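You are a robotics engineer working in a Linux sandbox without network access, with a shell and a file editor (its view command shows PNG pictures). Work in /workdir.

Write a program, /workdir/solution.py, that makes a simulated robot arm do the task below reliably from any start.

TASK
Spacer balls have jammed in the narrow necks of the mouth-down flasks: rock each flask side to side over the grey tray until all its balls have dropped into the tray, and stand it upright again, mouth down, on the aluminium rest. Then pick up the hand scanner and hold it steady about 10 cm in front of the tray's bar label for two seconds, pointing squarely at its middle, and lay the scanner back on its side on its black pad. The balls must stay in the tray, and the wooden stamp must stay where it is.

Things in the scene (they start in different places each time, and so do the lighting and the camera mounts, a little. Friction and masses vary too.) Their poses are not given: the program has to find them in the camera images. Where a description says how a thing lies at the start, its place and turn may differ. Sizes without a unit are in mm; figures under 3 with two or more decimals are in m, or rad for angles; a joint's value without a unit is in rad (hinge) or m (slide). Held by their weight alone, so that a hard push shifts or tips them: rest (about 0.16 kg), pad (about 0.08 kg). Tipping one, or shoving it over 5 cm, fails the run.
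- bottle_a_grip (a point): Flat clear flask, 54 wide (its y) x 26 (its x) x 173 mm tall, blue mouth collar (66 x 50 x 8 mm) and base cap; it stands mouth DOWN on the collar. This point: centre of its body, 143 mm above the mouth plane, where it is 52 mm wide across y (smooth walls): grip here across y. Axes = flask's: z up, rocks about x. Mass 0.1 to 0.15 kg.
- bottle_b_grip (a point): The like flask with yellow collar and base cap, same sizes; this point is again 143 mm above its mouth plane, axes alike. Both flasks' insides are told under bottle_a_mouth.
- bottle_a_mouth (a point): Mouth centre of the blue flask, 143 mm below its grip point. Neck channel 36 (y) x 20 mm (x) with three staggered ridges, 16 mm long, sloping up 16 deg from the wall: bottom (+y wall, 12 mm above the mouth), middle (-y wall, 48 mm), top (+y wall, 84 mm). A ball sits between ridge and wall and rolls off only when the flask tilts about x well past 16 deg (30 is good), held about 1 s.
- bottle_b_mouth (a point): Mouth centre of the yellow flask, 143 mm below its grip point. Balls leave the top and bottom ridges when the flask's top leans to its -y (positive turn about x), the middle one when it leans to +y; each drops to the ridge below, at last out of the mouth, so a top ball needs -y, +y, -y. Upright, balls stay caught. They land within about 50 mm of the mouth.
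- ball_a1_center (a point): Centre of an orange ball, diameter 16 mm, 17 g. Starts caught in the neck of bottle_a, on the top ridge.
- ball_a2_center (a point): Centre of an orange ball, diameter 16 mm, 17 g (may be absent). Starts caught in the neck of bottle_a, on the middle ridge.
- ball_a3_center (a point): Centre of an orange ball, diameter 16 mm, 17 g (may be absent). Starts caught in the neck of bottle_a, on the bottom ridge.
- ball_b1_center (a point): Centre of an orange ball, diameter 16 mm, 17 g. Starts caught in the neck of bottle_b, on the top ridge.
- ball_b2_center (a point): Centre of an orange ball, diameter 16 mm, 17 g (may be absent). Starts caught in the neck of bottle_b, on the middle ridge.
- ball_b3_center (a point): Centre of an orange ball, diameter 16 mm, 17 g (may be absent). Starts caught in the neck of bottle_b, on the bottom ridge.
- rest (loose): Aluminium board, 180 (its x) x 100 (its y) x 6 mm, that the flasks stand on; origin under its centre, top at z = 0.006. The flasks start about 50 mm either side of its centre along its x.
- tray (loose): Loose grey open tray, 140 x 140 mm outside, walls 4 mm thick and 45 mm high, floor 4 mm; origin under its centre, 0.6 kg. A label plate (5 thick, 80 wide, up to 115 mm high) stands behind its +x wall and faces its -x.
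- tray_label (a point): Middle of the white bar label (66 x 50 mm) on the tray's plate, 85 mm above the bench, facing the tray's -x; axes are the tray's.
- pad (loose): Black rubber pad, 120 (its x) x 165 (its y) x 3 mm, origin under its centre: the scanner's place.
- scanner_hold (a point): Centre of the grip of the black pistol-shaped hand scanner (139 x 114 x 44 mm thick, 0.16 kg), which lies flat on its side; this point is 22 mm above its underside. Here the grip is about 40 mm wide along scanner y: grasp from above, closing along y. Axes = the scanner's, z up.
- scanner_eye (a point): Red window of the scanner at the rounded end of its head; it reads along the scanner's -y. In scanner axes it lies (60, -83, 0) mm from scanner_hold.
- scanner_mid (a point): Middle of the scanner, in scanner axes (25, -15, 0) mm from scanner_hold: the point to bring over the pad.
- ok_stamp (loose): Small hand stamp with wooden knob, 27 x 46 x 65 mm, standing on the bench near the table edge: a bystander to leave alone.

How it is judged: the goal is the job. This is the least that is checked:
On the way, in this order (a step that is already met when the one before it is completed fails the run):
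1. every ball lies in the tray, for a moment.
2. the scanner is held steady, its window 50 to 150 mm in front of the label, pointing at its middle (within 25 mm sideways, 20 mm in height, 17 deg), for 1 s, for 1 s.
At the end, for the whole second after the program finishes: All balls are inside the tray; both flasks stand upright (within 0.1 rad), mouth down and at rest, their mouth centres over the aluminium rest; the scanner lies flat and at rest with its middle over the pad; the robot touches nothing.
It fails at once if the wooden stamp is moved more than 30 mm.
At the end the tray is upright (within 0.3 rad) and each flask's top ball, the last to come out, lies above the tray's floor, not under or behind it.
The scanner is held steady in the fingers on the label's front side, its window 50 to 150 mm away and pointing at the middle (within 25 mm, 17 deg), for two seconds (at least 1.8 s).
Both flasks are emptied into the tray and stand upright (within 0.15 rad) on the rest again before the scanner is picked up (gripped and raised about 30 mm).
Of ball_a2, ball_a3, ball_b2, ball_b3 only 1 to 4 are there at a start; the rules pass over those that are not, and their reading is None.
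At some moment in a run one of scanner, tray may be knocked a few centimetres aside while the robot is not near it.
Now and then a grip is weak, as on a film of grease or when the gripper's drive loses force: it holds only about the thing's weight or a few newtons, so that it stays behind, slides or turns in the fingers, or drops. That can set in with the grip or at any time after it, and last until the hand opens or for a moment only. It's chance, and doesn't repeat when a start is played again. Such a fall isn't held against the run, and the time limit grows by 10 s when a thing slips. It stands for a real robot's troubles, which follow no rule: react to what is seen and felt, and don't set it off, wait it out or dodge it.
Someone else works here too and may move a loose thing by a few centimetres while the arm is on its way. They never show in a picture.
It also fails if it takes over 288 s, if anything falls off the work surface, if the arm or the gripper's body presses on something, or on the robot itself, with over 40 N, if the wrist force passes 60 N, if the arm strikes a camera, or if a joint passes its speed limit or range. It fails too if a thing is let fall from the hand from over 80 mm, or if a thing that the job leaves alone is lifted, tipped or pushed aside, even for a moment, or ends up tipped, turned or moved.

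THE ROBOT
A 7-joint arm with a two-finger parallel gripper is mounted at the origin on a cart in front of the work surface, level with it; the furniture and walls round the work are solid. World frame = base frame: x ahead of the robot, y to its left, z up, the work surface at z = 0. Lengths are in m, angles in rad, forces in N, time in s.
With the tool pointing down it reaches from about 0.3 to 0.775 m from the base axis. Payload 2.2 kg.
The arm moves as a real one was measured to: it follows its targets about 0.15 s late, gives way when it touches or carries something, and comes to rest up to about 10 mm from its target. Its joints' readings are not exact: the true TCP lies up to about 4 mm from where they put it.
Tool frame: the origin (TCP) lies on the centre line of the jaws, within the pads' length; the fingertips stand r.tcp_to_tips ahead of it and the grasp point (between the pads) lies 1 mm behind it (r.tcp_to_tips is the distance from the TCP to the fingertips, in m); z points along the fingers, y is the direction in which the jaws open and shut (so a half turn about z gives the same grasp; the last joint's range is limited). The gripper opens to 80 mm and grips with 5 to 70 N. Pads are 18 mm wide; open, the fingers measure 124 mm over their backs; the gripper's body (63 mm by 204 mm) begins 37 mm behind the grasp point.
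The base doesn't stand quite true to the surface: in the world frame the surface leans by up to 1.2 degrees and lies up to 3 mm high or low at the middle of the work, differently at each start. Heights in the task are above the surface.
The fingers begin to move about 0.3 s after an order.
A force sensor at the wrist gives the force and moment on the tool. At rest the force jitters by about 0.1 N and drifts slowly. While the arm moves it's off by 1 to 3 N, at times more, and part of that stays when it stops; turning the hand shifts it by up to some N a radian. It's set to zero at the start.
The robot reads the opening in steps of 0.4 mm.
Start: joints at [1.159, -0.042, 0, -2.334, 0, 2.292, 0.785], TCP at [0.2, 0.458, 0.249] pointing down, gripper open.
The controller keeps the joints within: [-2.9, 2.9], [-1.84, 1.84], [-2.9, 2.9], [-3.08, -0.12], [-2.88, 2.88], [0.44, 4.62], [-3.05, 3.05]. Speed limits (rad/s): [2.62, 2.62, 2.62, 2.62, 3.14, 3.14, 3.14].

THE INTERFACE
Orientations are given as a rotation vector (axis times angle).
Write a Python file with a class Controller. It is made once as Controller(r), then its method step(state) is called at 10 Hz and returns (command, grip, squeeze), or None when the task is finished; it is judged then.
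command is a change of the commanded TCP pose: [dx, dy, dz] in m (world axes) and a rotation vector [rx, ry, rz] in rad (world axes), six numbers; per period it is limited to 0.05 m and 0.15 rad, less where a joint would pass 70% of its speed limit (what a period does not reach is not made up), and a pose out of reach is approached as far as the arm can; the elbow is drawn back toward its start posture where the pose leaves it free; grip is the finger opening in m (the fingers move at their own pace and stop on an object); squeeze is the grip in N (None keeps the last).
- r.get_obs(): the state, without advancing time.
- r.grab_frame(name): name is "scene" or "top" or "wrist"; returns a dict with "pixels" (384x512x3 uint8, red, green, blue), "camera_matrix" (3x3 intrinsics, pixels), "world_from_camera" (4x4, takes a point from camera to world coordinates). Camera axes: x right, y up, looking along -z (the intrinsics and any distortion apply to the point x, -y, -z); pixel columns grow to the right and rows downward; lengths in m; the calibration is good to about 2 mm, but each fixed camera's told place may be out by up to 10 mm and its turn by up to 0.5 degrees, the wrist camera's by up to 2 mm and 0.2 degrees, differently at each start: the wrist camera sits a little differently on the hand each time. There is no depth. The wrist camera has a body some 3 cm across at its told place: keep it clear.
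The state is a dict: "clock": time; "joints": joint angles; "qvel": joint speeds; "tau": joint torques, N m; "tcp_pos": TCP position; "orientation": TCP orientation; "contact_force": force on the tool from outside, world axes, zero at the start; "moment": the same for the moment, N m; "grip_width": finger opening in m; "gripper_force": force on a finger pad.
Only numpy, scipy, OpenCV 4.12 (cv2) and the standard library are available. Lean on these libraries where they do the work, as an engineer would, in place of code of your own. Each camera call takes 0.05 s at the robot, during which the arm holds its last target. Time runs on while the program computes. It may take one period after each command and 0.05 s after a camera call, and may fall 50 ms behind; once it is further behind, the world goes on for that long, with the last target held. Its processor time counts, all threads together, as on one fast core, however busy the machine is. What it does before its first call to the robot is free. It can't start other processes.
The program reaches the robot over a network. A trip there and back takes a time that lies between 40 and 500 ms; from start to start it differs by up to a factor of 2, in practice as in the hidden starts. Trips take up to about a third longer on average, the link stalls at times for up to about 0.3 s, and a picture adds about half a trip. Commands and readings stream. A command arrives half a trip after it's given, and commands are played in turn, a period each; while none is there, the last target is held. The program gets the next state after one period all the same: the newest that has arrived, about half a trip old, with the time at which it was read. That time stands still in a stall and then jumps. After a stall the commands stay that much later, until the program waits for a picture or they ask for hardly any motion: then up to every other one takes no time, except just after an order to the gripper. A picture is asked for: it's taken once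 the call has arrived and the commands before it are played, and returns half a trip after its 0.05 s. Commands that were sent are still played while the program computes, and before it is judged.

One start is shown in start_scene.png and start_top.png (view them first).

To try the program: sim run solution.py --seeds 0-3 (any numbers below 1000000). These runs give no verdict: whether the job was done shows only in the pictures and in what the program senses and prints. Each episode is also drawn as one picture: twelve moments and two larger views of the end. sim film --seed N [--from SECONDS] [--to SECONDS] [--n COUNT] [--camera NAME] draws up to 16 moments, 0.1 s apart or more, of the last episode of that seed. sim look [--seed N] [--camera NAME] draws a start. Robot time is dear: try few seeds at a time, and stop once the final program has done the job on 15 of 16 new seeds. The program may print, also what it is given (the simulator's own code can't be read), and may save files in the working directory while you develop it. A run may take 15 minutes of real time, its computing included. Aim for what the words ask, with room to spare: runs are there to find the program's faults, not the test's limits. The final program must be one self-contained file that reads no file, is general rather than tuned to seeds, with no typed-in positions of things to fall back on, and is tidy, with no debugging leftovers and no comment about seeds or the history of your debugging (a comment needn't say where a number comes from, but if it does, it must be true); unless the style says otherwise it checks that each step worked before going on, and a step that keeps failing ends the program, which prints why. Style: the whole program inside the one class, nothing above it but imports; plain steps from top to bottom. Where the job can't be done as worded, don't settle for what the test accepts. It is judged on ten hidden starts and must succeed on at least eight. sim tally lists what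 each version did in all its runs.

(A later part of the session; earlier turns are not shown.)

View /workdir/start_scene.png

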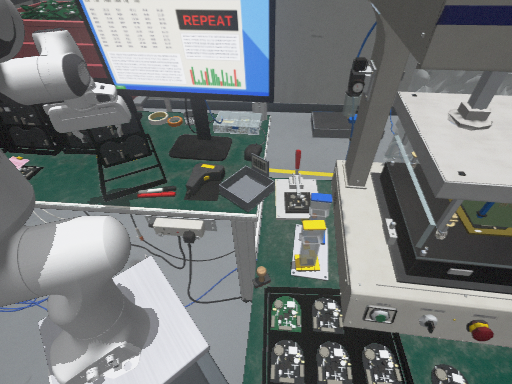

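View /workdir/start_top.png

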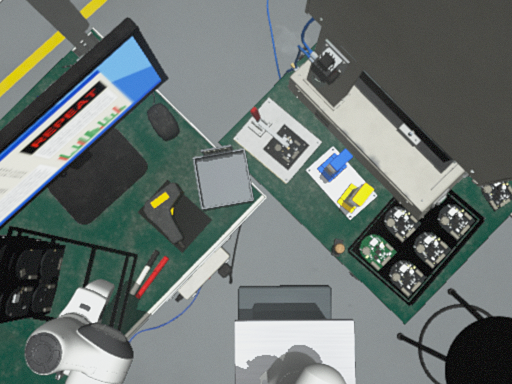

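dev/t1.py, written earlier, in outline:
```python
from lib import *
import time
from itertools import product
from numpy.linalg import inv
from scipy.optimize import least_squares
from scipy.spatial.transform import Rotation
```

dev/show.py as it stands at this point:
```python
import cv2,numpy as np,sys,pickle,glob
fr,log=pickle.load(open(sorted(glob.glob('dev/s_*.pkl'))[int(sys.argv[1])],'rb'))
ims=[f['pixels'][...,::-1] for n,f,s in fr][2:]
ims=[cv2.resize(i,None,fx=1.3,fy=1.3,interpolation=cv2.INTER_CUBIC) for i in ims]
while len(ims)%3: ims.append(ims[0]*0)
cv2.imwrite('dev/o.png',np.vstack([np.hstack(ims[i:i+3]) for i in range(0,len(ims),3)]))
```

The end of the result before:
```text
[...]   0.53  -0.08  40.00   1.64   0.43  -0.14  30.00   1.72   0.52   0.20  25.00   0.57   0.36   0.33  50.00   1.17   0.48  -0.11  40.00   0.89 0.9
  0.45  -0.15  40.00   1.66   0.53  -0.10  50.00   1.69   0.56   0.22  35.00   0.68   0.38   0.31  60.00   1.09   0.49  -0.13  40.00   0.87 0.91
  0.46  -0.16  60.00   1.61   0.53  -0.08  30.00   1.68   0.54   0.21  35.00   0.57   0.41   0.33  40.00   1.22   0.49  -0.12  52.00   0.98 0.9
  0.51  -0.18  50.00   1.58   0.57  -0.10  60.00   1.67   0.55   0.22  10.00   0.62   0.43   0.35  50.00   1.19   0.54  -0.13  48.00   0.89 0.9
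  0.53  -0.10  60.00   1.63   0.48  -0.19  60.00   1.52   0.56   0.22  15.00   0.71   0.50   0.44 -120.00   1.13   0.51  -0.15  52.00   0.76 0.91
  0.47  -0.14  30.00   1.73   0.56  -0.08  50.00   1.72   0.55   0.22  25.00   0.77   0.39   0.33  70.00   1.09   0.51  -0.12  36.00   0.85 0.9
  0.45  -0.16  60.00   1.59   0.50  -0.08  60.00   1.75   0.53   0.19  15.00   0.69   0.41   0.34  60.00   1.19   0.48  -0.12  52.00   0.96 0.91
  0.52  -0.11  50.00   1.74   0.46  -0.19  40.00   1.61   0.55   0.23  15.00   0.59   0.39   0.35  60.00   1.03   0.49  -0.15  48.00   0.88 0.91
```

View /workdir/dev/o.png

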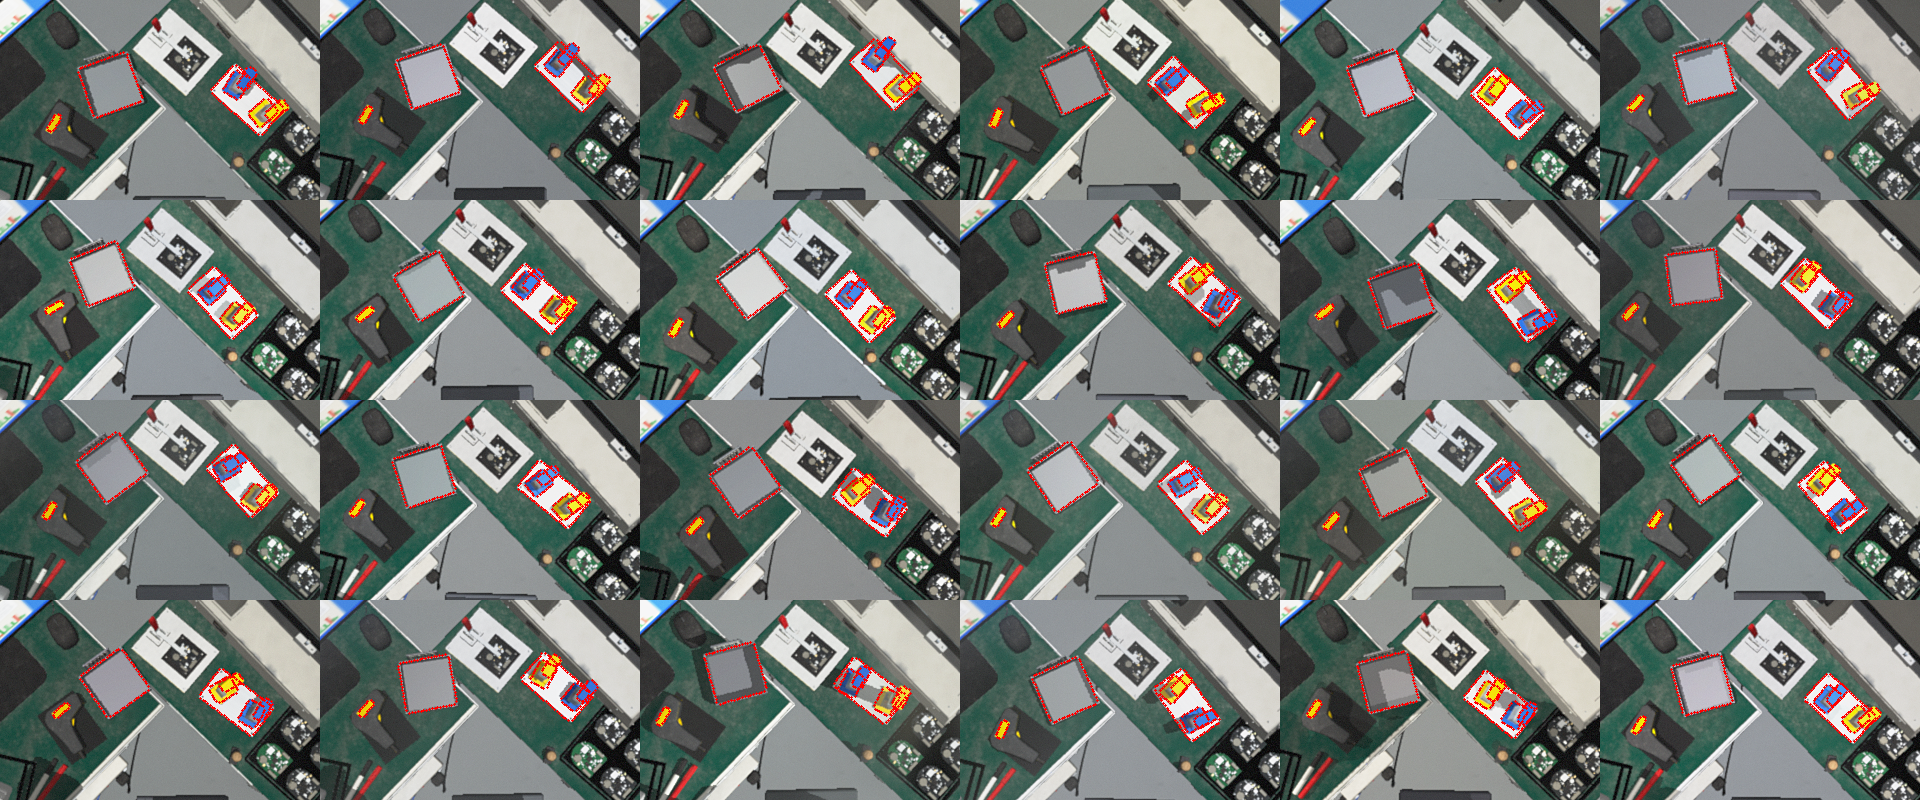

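```bash
cd /workdir; cat > dev/t2.py <<'E'
from t1 import *
fr,log=pickle.load(open(sorted(glob.glob('dev/s_*.pkl'))[0],'rb'))
fs=[f for n,f,s in fr]
def rep(n,T,s):print(n,T[:3,3],np.round(Rotation.from_matrix(T[:3,:3]).as_euler('xyz',degrees=True),1),round(s,2))
ims=[]
PAD=[('green',.003,[(0,0,.165,.12,-3),(0,0,.185,.14,2.3)])]
for i,tp,ce,b,col,fre,yy in [(6,FL('blue'),(.53,-.1,.006),FB,'blue',[.01]*3+[.02,.02,.2],45),(6,FL('yellow'),(.48,-.16,.006),FB,'yellow',[.01]*3+[.02,.02,.2],45),(4,TRAY,(.53,.2,0),TB,'line',[.01]*3+[.01,.01,.1],20),(5,TRAY,(.53,.2,0),TB,'line',[.01]*3+[.01,.01,.1],20),
  (2,SC,(.4,.35,.003),SB,'yellow',[.01]*3+[.01,.01,.1],50),(3,SC,(.4,.35,.003),SB,'yellow',[.01]*3+[.01,.01,.1],50),(6,REST,(.5,-.12,0),RB,'grey',[.01]*3+[.01,.01,.1],45),(2,PAD,(.4,.35,0),[(0,0,.003,.165,.12,0)],'bare',[.01]*3+[.01,.01,.1],45),(7,REST,(.5,-.12,0),RB,'grey',[.01]*3+[.01,.01,.1],45)]:
    f=fs[i];t=time.process_time()
    T,s=c.search(f,tp,ce,.08,np.radians(np.arange(-40,41,4)+yy),.002);rep(col,T,s)
    T2,s=c.fit(f,col,np.array(b),T,np.array(fre));rep(' fit',T2,s);print('  ',time.process_time()-t)
    if b is FB:
      for h in (.004,.008,.012,.016,.02):
        rep('  cap%g'%h,*c.fit(f,col,np.array([(0,0,.173-h/2,.026,.054,h),b[1]]),T,np.array(fre)))
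    im=cv2.resize(f['pixels'][...,::-1],None,fx=1.3,fy=1.3);draw(im,f,T2,b,1.3);ims.append(im)
cv2.imwrite('dev/o.png',np.vstack([np.hstack(ims[i:i+3]) for i in range(0,9,3)]))
print(inv(c.pose(*fr[3][2]['tcp_pos'])@np.block([[Rotation.from_rotvec(fr[3][2]['orientation']).as_matrix(),np.zeros((3,1))],[np.zeros(3),1]]))@fs[3]['world_from_camera'])
for s in log[20:50]: print(s['clock'],s['tcp_pos'],abs(s['qvel']).max().round(3),s['contact_force'])
E
python3 dev/t2.py
```

View /workdir/dev/o.png

```text
blue [ 0.544 -0.12   0.006] [ 0.  0. 57.] 1.52
 fit [ 0.5466 -0.1242 -0.0046] [ 1.3 -1.  56.3] 0.84
   0.11211642300000002
  cap0.004 [ 0.5462 -0.123   0.0009] [ 0.4 -0.5 56.2] 0.81
  cap0.008 [ 0.5466 -0.1242 -0.0046] [ 1.3 -1.  56.3] 0.84
  cap0.012 [ 0.5473 -0.1256 -0.0108] [ 2.3 -1.7 56.1] 0.81
  cap0.016 [ 0.548  -0.1272 -0.0176] [ 3.4 -2.4 56. ] 0.8
  cap0.02 [ 0.5486 -0.1285 -0.024 ] [ 4.5 -3.2 56.1] 0.74
yellow [ 0.47  -0.19   0.006] [ 0.  0. 41.] 1.28
 fit [ 0.4688 -0.1988 -0.007 ] [ 1.9 -1.6 41.1] 0.71
   0.10490786400000007
  cap0.004 [ 0.4698 -0.1934  0.0079] [ 0.1  0.7 42. ] 0.64
  cap0.008 [ 0.4688 -0.1988 -0.007 ] [ 1.9 -1.6 41.1] 0.71
  cap0.012 [ 0.4682 -0.2039 -0.0194] [ 3.5 -3.5 40.6] 0.68
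  cap0.016 [ 0.4674 -0.2108 -0.0383] [ 6.  -6.5 38.4] 0.57
  cap0.02 [ 0.4686 -0.1995 -0.0094] [ 4.4 -1.9 40.3] 0.5
line [0.544 0.212 0.   ] [ 0.  0. 20.] 0.58
 fit [0.5419 0.2124 0.0038] [-0.  -0.1 18.2] 0.71
   0.15025415200000003
line [0.542 0.212 0.   ] [ 0.  0. 20.] 0.55
 fit [0.541  0.2134 0.0043] [-0.1 -0.1 18.3] 0.8
   0.1651322409999998
yellow [0.39  0.32  0.003] [ 0.  0. 62.] 1.25
 fit [0.3877 0.3227 0.0118] [ 0.  0. 60.] 1.0
   0.1874135269999999
yellow [0.39  0.318 0.003] [ 0.  0. 62.] 1.26
 fit [0.3885 0.3221 0.01  ] [ 0.3  0.1 60.1] 1.0
   0.16659438300000007
grey [ 0.506 -0.152  0.   ] [ 0.  0. 49.] 0.93
 fit [ 0.5066 -0.152   0.0006] [-0.1 -0.2 47.5] 0.75
   0.15247745599999973
bare [0.41 0.32 0.  ] [ 0.  0. 57.] 0.41
 fit [0.4107 0.3217 0.0036] [ 0.5 -0.3 55.2] 0.84
   0.08736929399999971
grey [ 0.506 -0.152  0.   ] [ 0.  0. 49.] 0.95
 fit [ 0.507  -0.1524 -0.0004] [-0.3 -0.1 47.4] 0.81
   0.16007352600000013
[[-0.0022  0.9353  0.3539  0.0766]
 [ 1.      0.0014  0.0025 -0.0123]
 [ 0.0019  0.3539 -0.9353 -0.0834]
 [ 0.      0.      0.      1.    ]]
3.1333 [0.3773 0.3483 0.2502] 0.01 [ 0.3154  0.0481 -0.3362]
3.2417 [0.3774 0.3483 0.2502] 0.002 [ 0.3061  0.02   -0.2052]
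3.3417 [0.3773 0.3483 0.2502] 0.002 [ 0.4907 -0.1336 -0.1422]
3.3917 [0.3773 0.3483 0.2501] 0.004 [ 0.546  -0.1226  0.104 ]
3.55 [0.3767 0.3476 0.2457] 0.135 [ 1.011  -0.8256  0.6987]
3.6083 [0.376  0.3467 0.2394] 0.227 [ 0.2005  0.5456 -0.069 ]
3.7333 [0.3751 0.3452 0.214 ] 0.57 [ 0.2605 -0.3837  1.1886]
3.7917 [0.3749 0.3446 0.1983] 0.638 [ 0.4999 -1.1926  0.7073]
3.9583 [0.375  0.3442 0.1541] 0.524 [ 0.0193  0.7696 -1.6392]
4.0083 [0.3755 0.3445 0.1437] 0.444 [ 0.4759  1.171  -1.5047]
4.1583 [0.3767 0.3451 0.1267] 0.123 [ 0.5308 -1.5103 -1.7668]
4.25 [0.3775 0.3457 0.1265] 0.041 [ 0.4717 -0.4812  0.1733]
4.325 [0.3786 0.3467 0.1275] 0.034 [ 0.2426  0.0374 -0.1833]
4.4417 [0.3792 0.3474 0.1282] 0.033 [ 0.574  -0.0705 -0.1093]
4.55 [0.3791 0.3475 0.1281] 0.031 [ 0.5114  0.1396 -0.1219]
5.0583 [0.3789 0.3476 0.1279] 0.009 [ 0.3613 -0.0581 -0.4432]
5.2083 [0.3789 0.3476 0.1279] 0.002 [ 0.3851 -0.1422 -0.2945]
5.2917 [0.3789 0.3476 0.1279] 0.003 [ 0.2635 -0.111   0.053 ]
5.4083 [0.3794 0.3473 0.128 ] 0.027 [ 0.0206  0.4416 -0.5458]
5.5 [0.3814 0.3463 0.1283] 0.155 [-0.2132  0.1033 -0.1196]
5.5917 [0.384  0.3427 0.1287] 0.318 [-0.3486  1.3841  0.3483]
5.7 [0.3866 0.3341 0.1303] 0.446 [0.5155 0.2244 0.55  ]
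5.8 [0.3893 0.3228 0.1341] 0.597 [1.637  0.132  0.4124]
5.8667 [0.3908 0.3135 0.1374] 0.543 [ 1.2079 -1.9334  0.189 ]
6.0 [0.3933 0.2944 0.1452] 0.718 [2.3565 1.1807 1.7006]
6.1 [0.396  0.277  0.1515] 0.792 [1.6148 0.827  1.401 ]
6.2 [0.3988 0.2577 0.1582] 1.118 [ 0.5162 -0.7415  1.356 ]
6.3083 [0.401  0.2377 0.1659] 1.787 [-0.7365 -2.1746  0.4445]
6.4083 [0.4019 0.2226 0.1731] 2.131 [ 0.8285 -1.5331  0.5708]
6.4583 [0.4019 0.2173 0.1765] 2.176 [ 0.9573 -1.7671  0.3396]
```

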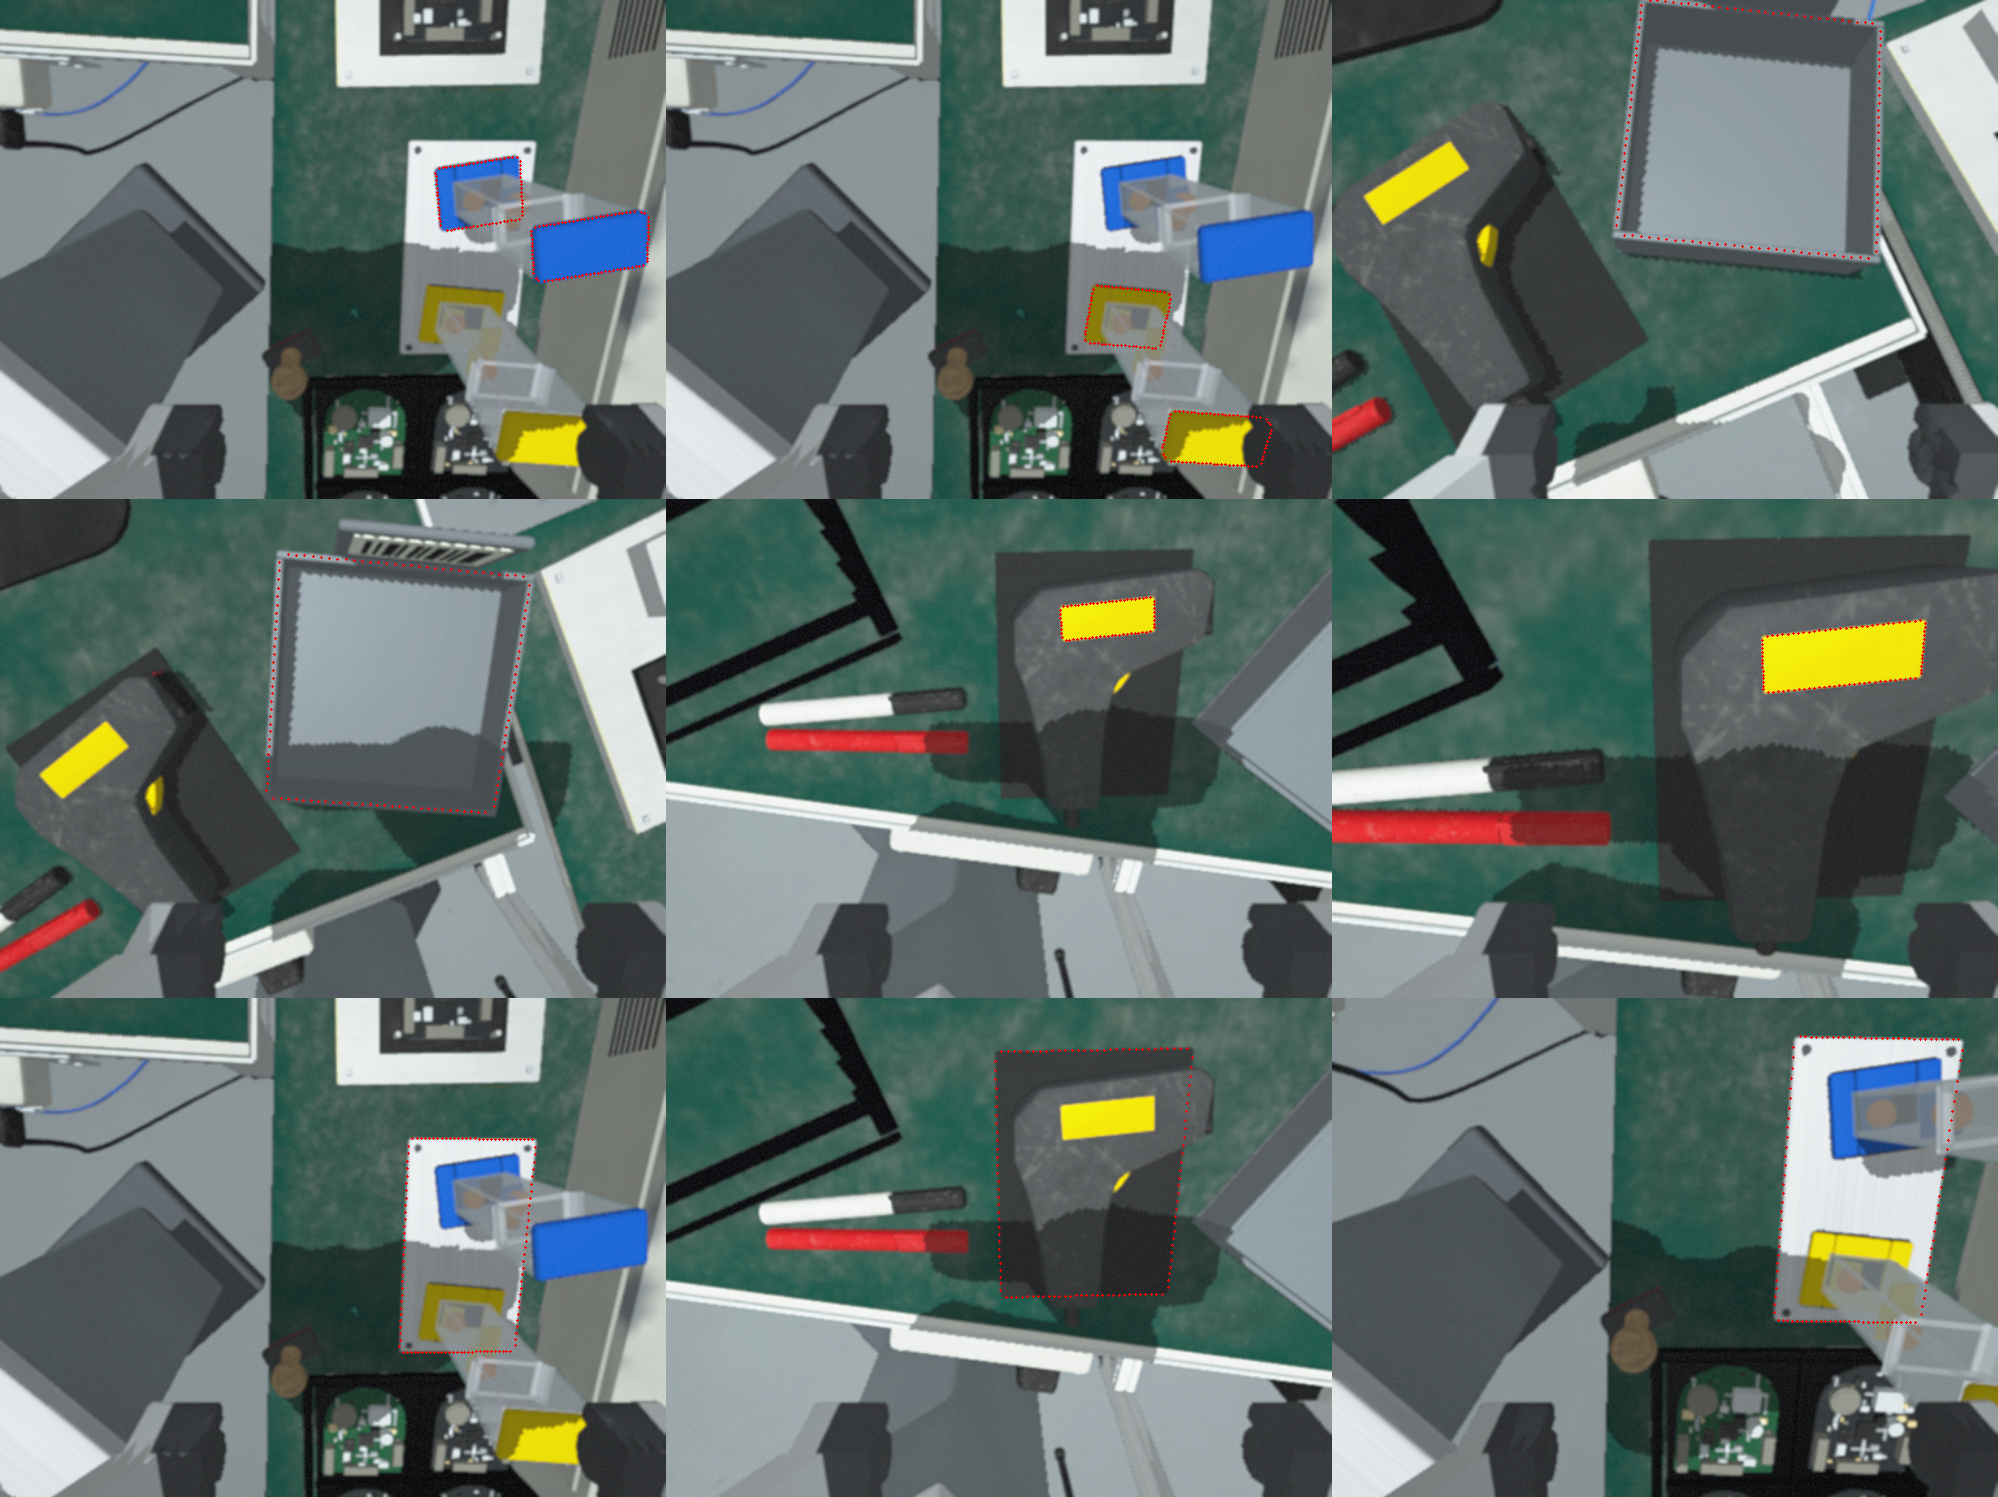

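```bash
cd /workdir; cat > dev/head.txt <<'E'
from itertools import product

import cv2
import numpy as np
from numpy.linalg import inv, norm
from scipy.optimize import least_squares
from scipy.spatial.transform import Rotation


class Controller:
    """Empties both flasks into the tray, then scans the tray's label.

    The job is a generator (run) that yields one command per period. Poses are 4 x 4 matrices with z up.
    A flask's origin is its grip point, the scanner's is its hold point; the others' is under their centre.
    """

    class Setback(Exception):
        """A step did not work and may be tried again."""

    DOWN = np.diag([1.0, -1.0, -1.0, 1.0])  # tool pose that grips a thing at its origin, in the thing's axes
    OPEN = 0.08
    CRUISE = 0.27       # TCP height at which the empty hand clears everything on the bench
    MOUTH = 0.143       # flask: grip point above the mouth
    CARRY = 0.085       # mouth above the bench on the way
    POUR = 0.055        # mouth above the bench while rocking
    ROCK = np.radians(33)
    LABEL = (0.070, 0.0, 0.085)     # in tray axes
    EYE = (0.060, -0.083, 0.0)      # in scanner axes
    MID = (0.025, -0.015, 0.0)
    SCAN_DISTANCE = 0.10

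    # Shapes for the edge fit: boxes (x, y, z, three sizes).
    CAP = (0, 0, 0.0285, 0.026, 0.054, 0.003)
    COLLAR = (0, 0, -0.139, 0.050, 0.066, 0.008)
    STICKER = (0.058, -0.025, 0.023, 0.018, 0.050, 0)

    # For each thing: search template, least score, edge colour, edge shapes, symmetry.
    MODELS = {
        **{colour: ([(colour, 0.030, [(0, 0, 0.026, 0.054, 1.6), (0, 0, 0.040, 0.068, -0.8)]),
                     (colour, -0.135, [(0, 0, 0.050, 0.066, 1.2), (0, 0, 0.070, 0.086, -0.6)])],
                    1.2, colour, shapes, np.pi)
           for colour, shapes in (("blue", [CAP, COLLAR]), ("yellow", [CAP, COLLAR]))},
        "tray": ([("line", 0.045, [(0.068, 0, 0.004, 0.14, 0.25), (-0.068, 0, 0.004, 0.14, 0.25),
                                   (0, 0.068, 0.14, 0.004, 0.25), (0, -0.068, 0.14, 0.004, 0.25),
                                   (0, 0, 0.11, 0.11, -0.6)]),
                  ("green", 0.045, [(0, 0, 0.13, 0.13, -0.5)])],
                 0.15, "line", [(0, 0, 0.045, 0.136, 0.136, 0)], np.pi / 2),
        "rest": ([("green", 0.006, [(0, 0, 0.18, 0.10, -2), (0, 0, 0.20, 0.12, 1.5)]),
                  ("light", 0.006, [(0, 0, 0.18, 0.10, 2), (0, 0, 0.20, 0.12, -1.4)])],
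                 0.4, "grey", [(0, 0, 0.006, 0.18, 0.10, 0)], np.pi),
        "pad": ([("green", 0.003, [(0, 0, 0.165, 0.12, -3), (0, 0, 0.185, 0.14, 2.3)])],
                0.15, "bare", [(0, 0, 0.003, 0.165, 0.12, 0)], np.pi),
        "scanner": ([("yellow", 0.023, [(0.058, -0.025, 0.018, 0.05, 2), (0.058, -0.025, 0.03, 0.062, -1.2),
                                        (0.020, -0.031, 0.022, 0.026, 1)]),
                     ("green", 0.022, [(0, 0, 0.1, 0.03, -0.5)]),
                     ("light", 0.022, [(0, 0, 0.1, 0.03, -0.2)])],
                    0.7, "yellow", [STICKER], 2 * np.pi),
    }

    def __init__(self, r):
        self.r = r
        self.state = None
        self.target = None      # pose the TCP is sent to
        self.mount = None       # wrist camera in tool axes
        self.tcp = None         # TCP pose at the last wrist picture
        self.opening, self.squeeze = self.OPEN, 40.0
        self.held = None        # pose of the carried thing in tool axes
        self.held_width = None
        self.at = {}            # last known pose of each thing
        self.emptied = set()
        self.scanned = False
        self.job = self.run()

    def step(self, state):
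        self.state = state
        try:
            return next(self.job, None)
        except self.Setback as why:
            self.say(f"giving up: {why}")
            return None

    def say(self, text):
        print(f"{self.state['clock']:6.1f} s  {text}")

    # ------------------------------------------------------------------- the job

    def run(self):
        self.survey()
        yield from self.keep_trying(self.inspect_tray)
        flasks = sorted(("blue", "yellow"), key=lambda name: self.gap(self.at[name], self.at["tray"])[0])
        for name in flasks:
            yield from self.keep_trying(self.empty_flask, name)
        yield from self.keep_trying(self.scan_label)
        self.say("done")

    def keep_trying(self, task, *args):
        for _ in range(5):
            try:
                return (yield from task(*args))
            except self.Setback as why:
                self.say(f"setback: {why}")
                last = why
        raise self.Setback(f"{task.__name__} keeps failing: {last}")

    def survey(self):
        """Rough poses of everything from the top camera."""
        self.target = self.measured()
        self.mount = inv(self.target) @ self.r.grab_frame("wrist")["world_from_camera"]
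        frame = self.r.grab_frame("top")
        for name, height in (("blue", 0.149), ("yellow", 0.149), ("tray", 0.0), ("scanner", 0.025)):
            self.at[name] = self.find_anywhere(frame, name, (0.45, 0.0, height), 0.45)
        between = (self.at["blue"][:2, 3] + self.at["yellow"][:2, 3]) / 2
        self.at["rest"] = self.find_anywhere(frame, "rest", (*between, 0.0), 0.06)
        # Of its equivalent turns, each thing gets the one whose x points away from the robot, toward the tray.
        self.at["tray"] = self.facing(self.at["tray"], np.arctan2(*self.at["tray"][1::-1, 3]), np.pi / 2)
        for name in ("rest", "blue", "yellow"):
            self.at[name] = self.facing(self.at[name], self.yaw(self.at["tray"]))

    def inspect_tray(self):
        yield from self.travel(self.above(self.at["tray"], self.CRUISE))
        frame = yield from self.look()
        self.at["tray"] = self.find_near(frame, "tray")

    def empty_flask(self, name):
        flask = yield from self.inspect_flask(name)
        if name not in self.emptied:
            spot = inv(self.at["rest"]) @ flask
            yield from self.pick(name, 0.065, 0.052)
            yield from self.carry(self.over(flask, self.CARRY))
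            frame = yield from self.look()
            self.check_hold(frame, name)
            yield from self.carry_flask(name, self.at["tray"] @ self.pose(-0.02, -0.10))
            yield from self.pour(name)
            yield from self.stand_flask(name, spot)
            flask = yield from self.inspect_flask(name)

    def inspect_flask(self, name):
        yield from self.travel(self.above(self.at[name], self.CRUISE))
        frame = yield from self.look()
        self.at[name] = self.find_near(frame, name)
        self.at["rest"] = self.find_near(frame, "rest")
        return self.at[name]

    def over(self, place, height):
        """Pose of an upright flask with its mouth at a height above the bench."""
        return self.pose(*place[:2, 3], self.at["rest"][2, 3] + height + self.MOUTH, self.yaw(place))

    def carry_flask(self, name, place):
        """Carry the flask to above a place, round the robot's side of the other flask if that is in the way."""
        other = self.at["yellow" if name == "blue" else "blue"]
        lane = self.pose(*other[:3, 3], self.yaw(self.at["rest"]))
        start, end = (inv(lane) @ self.target)[0, 3], (inv(lane) @ place)[0, 3]
        if start * end < 0:
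            for side in (np.sign(start), np.sign(end)):
                yield from self.carry(self.over(lane @ self.pose(0.06 * side, 0.085), self.CARRY))
        yield from self.carry(self.over(place, self.CARRY))

    def pour(self, name):
        frame = yield from self.look()
        self.check_hold(frame, name)
        self.at["tray"] = self.find_near(frame, "tray")
        yield from self.carry(self.over(self.at["tray"], self.CARRY - 0.01))
        frame = yield from self.look()
        self.check_hold(frame, name)
        self.at["tray"] = self.find_near(frame, "tray")
        mouth = self.level(self.at["tray"]) @ self.pose(z=self.POUR)
        for lean in (1, -1, 1, -1, 0):
            yield from self.carry(mouth @ self.pose(roll=lean * self.ROCK) @ self.pose(z=self.MOUTH),
                                  pivot=(0, 0, -self.MOUTH))
            if lean:
                yield from self.hold(9)
                self.check_hold((yield from self.look()), name)
        yield from self.carry(self.over(self.at["tray"], self.CARRY))
        yield from self.look()
        yield from self.carry(self.over(self.at["tray"] @ self.pose(-0.02, -0.10), self.CARRY))
        yield from self.look()
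        self.emptied.add(name)

    def stand_flask(self, name, spot):
        local = self.pose(np.sign(spot[0, 3]) * 0.052, -0.005, 0.006 + self.MOUTH)
        yield from self.carry_flask(name, self.at["rest"] @ local)
        frame = yield from self.look()
        self.check_hold(frame, name)
        self.at["rest"] = self.find_near(frame, "rest")
        yield from self.set_down(name, self.level(self.at["rest"] @ local))

    def scan_label(self):
        yield from self.travel(self.above(self.at["tray"], self.CRUISE))
        self.at["tray"] = self.find_near((yield from self.look()), "tray")
        yield from self.travel(self.above(self.at["scanner"] @ self.pose(0.02, -0.01), 0.2))
        frame = yield from self.look()
        self.at["scanner"] = self.find_near(frame, "scanner")
        self.at["pad"] = self.level(self.at["scanner"]) @ self.pose(*self.MID) @ self.pose(z=-0.025)
        self.at["pad"] = self.find_near(frame, "pad")
        self.r.grab_frame("top")
        yield from self.pick("scanner", 0.065, 0.040)
        start = self.level(self.at["scanner"])
        yield from self.carry(start @ self.pose(z=0.07))
        self.check_hold((yield from self.look()), "scanner")
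        self.r.grab_frame("top")
        aim = (self.level(self.at["tray"]) @ self.pose(*self.LABEL) @ self.pose(-self.SCAN_DISTANCE, yaw=np.pi / 2)
               @ inv(self.pose(*self.EYE)))
        yield from self.carry(aim)
        self.check_hold((yield from self.trim()), "scanner")
        yield from self.hold(25)
        self.check_hold((yield from self.look()), "scanner")
        self.r.grab_frame("top")
        home = self.pose(*self.at["pad"][:3, 3], self.yaw(start)) @ self.pose(z=0.025) @ inv(self.pose(*self.MID))
        yield from self.carry(home @ self.pose(z=0.07))
        self.check_hold((yield from self.look()), "scanner")
        self.r.grab_frame("top")
        yield from self.set_down("scanner", home)
        yield from self.move(self.above(home, 0.2))
        self.at["scanner"] = self.find_near((yield from self.look()), "scanner")

    # ------------------------------------------------------------------ handling

    def above(self, thing, height):
        return self.pose(*thing[:2, 3], height, self.yaw(thing)) @ self.DOWN

    def pick(self, name, standoff, width):
        """Look at a thing from just above, go down to its origin and close the fingers on it."""
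        for _ in range(3):
            yield from self.move(self.above(self.at[name], self.at[name][2, 3] + standoff))
            frame = yield from self.look()
            before, self.at[name] = self.at[name], self.find_near(frame, name)
            if self.gap(before, self.at[name])[0] < 0.01:
                break
        yield from self.nudge()
        yield from self.move(self.level(self.at[name]) @ self.DOWN, speed=0.08)
        yield from self.trim()
        yield from self.grip(0.0)
        if abs(self.state["grip_width"] - width) > 0.008:
            raise self.Setback(f"the fingers closed to {self.state['grip_width'] * 1000:.0f} mm on the {name}")
        self.held, self.held_width = self.DOWN, self.state["grip_width"]

    def check_hold(self, frame, name):
        """Measure how the carried thing sits in the fingers."""
        flask = name != "scanner"
        colour, box = (name, self.COLLAR) if flask else ("yellow", self.STICKER)
        view = dict(frame, world_from_camera=self.mount)
        mask = self.feature(frame["pixels"][::4, ::4], colour, None) > 0.5
        corners = np.array(box[:3]) + np.array(list(product((-0.5, 0.5), repeat=3))) * box[3:]

        def overlap(pose):
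            shape = np.zeros(mask.shape, np.uint8)
            uv = np.clip(self.project(view, pose, corners) / 4, -1000, 1000).round().astype(np.int32)
            cv2.fillConvexPoly(shape, cv2.convexHull(uv), 1)
            return np.sum(mask & (shape > 0)) / max(np.sum(mask | (shape > 0)), 1)

        freedom = np.array([0.002, 0.002, 0.01, 0.02, 0.2, 0.02] if flask else [0.01, 0.003, 0.002, 0.03, 0.2, 0.05])
        guess = self.held
        if overlap(guess) < 0.5:
            slides = [(0, 0, -s) if flask else (s - 0.01, 0, 0) for s in np.arange(0, 0.041, 0.005)]
            guess = max((self.DOWN @ self.pose(pitch=turn) @ self.pose(*slide)
                         for turn in np.radians(np.arange(-40, 41, 2) if flask else np.arange(-10, 81, 2))
                         for slide in slides), key=overlap)
        held, support = self.fit(view, colour, np.array([box]), guess, freedom, (20, 10, 5, 3))
        d = self.DOWN @ held
        self.say(f"hold {name} {np.round(d[:3, 3] * 1000, 1)} {Rotation.from_matrix(d[:3, :3]).as_rotvec(degrees=True).round(1)} {support:.2f} {overlap(held):.2f} w {self.state['grip_width']:.4f} f {self.state['gripper_force']:.1f}")
        if support < 0.4:
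            raise self.Setback(f"cannot see the {name} in the fingers")
        self.held = held

    def carry(self, goal, pivot=(0, 0, 0), speed=0.15):
        """Bring the carried thing to a pose; the pivot, in its axes, goes in a straight line."""
        yield from self.move(goal @ inv(self.held), speed, self.held @ self.pose(*pivot))

    def set_down(self, name, place):
        """Lower the carried thing until it is felt to stand, let go and draw back."""
        yield from self.carry(self.pose(z=0.012) @ place)
        yield from self.trim()
        yield from self.hold(2)
        free = self.state["contact_force"][2]
        for _ in range(30):
            yield from self.shift(self.pose(z=-0.001) @ self.target)
            if self.state["contact_force"][2] - free > 3:
                break
        self.say(f"touch {self.state['tcp_pos'][2] - (place @ inv(self.held))[2, 3]:.4f}")
        yield from self.hold(6)
        self.say(f"force {self.state['contact_force'][2] - free:.1f}")
        self.at[name], self.held = place, None
        yield from self.grip(self.OPEN)
        yield from self.move(self.pose(z=0.06) @ self.target)

    # -------------------------------------------------------------------- motion

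    def measured(self):
        out = self.pose(*self.state["tcp_pos"])
        out[:3, :3] = Rotation.from_rotvec(self.state["orientation"]).as_matrix()
        return out

    @staticmethod
    def difference(goal, start):
        return np.r_[goal[:3, 3] - start[:3, 3], Rotation.from_matrix(goal[:3, :3] @ start[:3, :3].T).as_rotvec()]

    def send(self, command):
        yield command, self.opening, self.squeeze
        if self.held is not None and self.state["grip_width"] < self.held_width - 0.02:
            self.held = None
            raise self.Setback("the thing has left the fingers")

    def shift(self, goal):
        command, self.target = self.difference(goal, self.target), goal
        yield from self.send(command)

    def hold(self, periods):
        for _ in range(periods):
            yield from self.send(np.zeros(6))

    def move(self, goal, speed=0.2, pivot=np.eye(4)):
        """Smooth move of the TCP; the pivot, in tool axes, goes in a straight line."""
        start = self.target @ pivot
        change = self.difference(goal @ pivot, start)
        distance, angle = self.gap(goal, self.target)
        seconds = max(distance / speed, angle / 0.55, np.sqrt(distance / 0.12), np.sqrt(angle / 0.4))
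        for share in np.linspace(0, 1, int(seconds * 10) + 2)[1:]:
            share = (1 - np.cos(np.pi * share)) / 2
            between = self.pose(*(start[:3, 3] + share * change[:3]))
            between[:3, :3] = Rotation.from_rotvec(share * change[3:]).as_matrix() @ start[:3, :3]
            yield from self.shift(between @ inv(pivot))

    def travel(self, goal):
        """Take the empty hand to a pose, at cruising height if it is far."""
        if norm(goal[:2, 3] - self.target[:2, 3]) > 0.03 and self.target[2, 3] < self.CRUISE - 0.04:
            yield from self.move(self.pose(z=self.CRUISE - self.target[2, 3]) @ self.target)
        yield from self.move(goal)

    def look(self):
        """Let the arm come to rest and take a wrist picture."""
        yield from self.hold(4)
        frame = self.r.grab_frame("wrist")
        self.tcp = frame["world_from_camera"] @ inv(self.mount)
        return frame

    def nudge(self):
        """Make up the error that the arm had at the last picture."""
        error = self.difference(self.target, self.tcp)
        self.say(f"err {np.round(error * 1000, 1)}")
        for _ in range(2):
            yield from self.send(error / 2)

    def trim(self):
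        """Bring the arm onto its target; returns the last picture."""
        frame = yield from self.look()
        for _ in range(2):
            distance, angle = self.gap(self.target, self.tcp)
            if distance < 0.002 and angle < 0.015:
                break
            yield from self.nudge()
            frame = yield from self.look()
        self.say(f"trimmed {np.round(self.difference(self.target, self.tcp) * 1000, 1)}")
        return frame

    def grip(self, opening):
        """Order the fingers and wait until they have moved and stopped."""
        first = last = self.state["grip_width"]
        self.opening, still = opening, 0
        for _ in range(30):
            yield from self.hold(1)
            width = self.state["grip_width"]
            arrived = self.state["gripper_force"] > 0.5 * self.squeeze if opening == 0 else width > opening - 0.003
            still = still + 1 if abs(width - last) < 0.0005 and abs(width - first) > 0.003 else 0
            if still >= 5 or (arrived and still >= 1):
                break
            last = width

    # ------------------------------------------------------------ finding things

    def find_anywhere(self, frame, name, centre, span):
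        template, least, _, _, symmetry = self.MODELS[name]
        found, score = self.search(frame, template, centre, span, np.arange(0, symmetry, np.radians(5)), 0.003)
        if score < least:
            raise self.Setback(f"cannot find the {name}")
        return found

    def find_near(self, frame, name):
        """Exact pose of a thing that may have been moved a little since it was last seen."""
        template, least, colour, boxes, _ = self.MODELS[name]
        last = self.at[name]
        rough, score = self.search(frame, template, last[:3, 3], 0.08,
                                   self.yaw(last) + np.radians(np.arange(-40, 41, 4)), 0.002)
        found, support = self.fit(frame, colour, np.array(boxes), rough, np.array([0.01, 0.01, 0.01, 0.01, 0.01, 0.1]))
        self.say(f"see {name} {np.round(found[:3, 3] * 1000, 1)} {Rotation.from_matrix(found[:3, :3]).as_euler('xyz', degrees=True).round(1)} {score:.2f} {support:.2f}")
        if score < least or support < 0.3:
            raise self.Setback(f"cannot see the {name}")
        return found

E
cat dev/head.txt dev/vis.txt > solution.py
cat > dev/wrap.txt <<'E'


import pickle, time, os
_Base = Controller
class Controller(_Base):
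    def __init__(s, r):
        s.fr=[]; s.log=[]; s.txt=[]; s.id='%d'%(time.time()*1e6)
        class R:
            tcp_to_tips=r.tcp_to_tips
            get_obs=r.get_obs
            def grab_frame(_,n):
                f=r.grab_frame(n); s.fr.append((n,f,s.state,{k:v.copy() for k,v in s.at.items()},s.held)); return f
        super().__init__(R()); print('id',s.id)
    def say(s,t):
        s.txt.append(f"{s.state['clock']:6.1f} {t}"); open('/workdir/dev/runs/%s.txt'%s.id,'a').write(s.txt[-1]+'\n')
        if t.split()[0] not in ('see','hold','err','trimmed','touch','force'): super().say(t)
    def step(s,st):
        s.log.append((st,s.target)); out=None
        try: out=super().step(st)
        finally:
            if out is None or len(s.log)%200==0: pickle.dump((s.fr,s.log),open('/workdir/dev/runs/%s.pkl'%s.id,'wb'))
        return out
E
mkdir -p dev/runs; cat > dev/go.sh <<'E'
cd /workdir; cat solution.py dev/wrap.txt $2 > dev/w.py; sim run dev/w.py --seeds $1
E
time bash dev/go.sh 0-0; cat dev/runs/*.txt
```

```text
seed 0: ran (47.94 s, 0.4 s of it while the program computed)
  peaks (forces smoothed over 0.04 s; joint_speed as a share of its limit): {'wrist_N': 9.47, 'joint_speed': 0.38}; upsets: ['scanner knocked at 37.8 s']
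  printed:
    id 1799221329061796
      40.6 s  setback: cannot see the rest
      43.3 s  setback: cannot see the blue
      44.2 s  setback: cannot see the blue
      45.2 s  setback: cannot see the blue
      46.1 s  setback: cannot see the blue
      46.1 s  giving up: empty_flask keeps failing: cannot see the blue
seed 0 drawn, picture: /workdir/pics/film_28_0.png
1 run
   3.5 see tray [541.4 213.8   6.4] [ 0.4  1.4 18.4] 0.51 0.79
   6.1 see blue [ 544.7 -122.4  148.5] [ 0.3 -0.  56.4] 1.48 0.76
   6.1 see rest [ 507.1 -152.6    1.3] [ 0.1 -0.2 47.6] 0.70 0.75
   7.6 see blue [ 545.1 -122.7  147.7] [ 0.3  0.  56.7] 1.48 0.66
   7.6 err [  2.7  -1.8   0.2   2.3 -19.9  13.5]
   9.5 trimmed [ 0.9  0.6 -0.8  6.4 -1.4 -4.4]
  12.3 hold blue [-51.7  13.6 -17.2] [ -7.  -22.4   3.1] 0.63 0.46 w 0.0518 f 40.0
  14.8 hold blue [-0.3  0.3  0. ] [-0.2 -0.5 -0.2] 0.68 0.41 w 0.0518 f 40.0
  14.8 see tray [541.  213.    6.5] [ 0.  -0.2 18.3] 0.47 0.51
  16.8 hold blue [-14.6   0.6  -1.4] [-0.3 -6.2  0.1] 0.72 0.43 w 0.0518 f 40.0
  16.8 see tray [543.  215.7   5.7] [ 3.4 -2.1 18.1] 0.57 0.79
  19.9 hold blue [-14.8  -0.   -0.6] [-0.1 -6.4 -0.2] 0.73 0.46 w 0.0518 f 40.0
  23.8 hold blue [13.8 44.5 -2.4] [-18.5   5.3   1.5] 0.72 0.40 w 0.0518 f 40.0
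  28.4 hold blue [-11.7   0.1  -0.2] [-0.3 -5.1 -0.1] 0.74 0.43 w 0.0518 f 40.0
  33.0 hold blue [19.5 49.8 -3. ] [-20.8   7.9   2.6] 0.66 0.40 w 0.0518 f 40.0
  40.6 hold blue [-0.6  0.4  0.1] [-0.4 -0.4 -0.2] 0.72 0.43 w 0.0518 f 40.0
  40.6 see rest [ 472.9 -165.7   14.4] [-0.  -0.  30.9] 0.81 0.17
  40.6 setback: cannot see the rest
  43.3 see blue [ 558.9 -101.1  141.9] [-0.3  2.6 57.7] 0.66 0.43
  43.3 setback: cannot see the blue
  44.2 see blue [ 559.1 -101.2  141.8] [-0.3  2.7 57.8] 0.67 0.43
  44.2 setback: cannot see the blue
  45.2 see blue [ 559.1 -101.   141.9] [-0.3  2.6 57.8] 0.66 0.43
  45.2 setback: cannot see the blue
  46.1 see blue [ 559.  -101.2  141.7] [-0.3  2.8 57.8] 0.66 0.43
  46.1 setback: cannot see the blue
  46.1 giving up: empty_flask keeps failing: cannot see the blue

real	1m48.726s
user	0m0.047s
sys	0m0.021s
```

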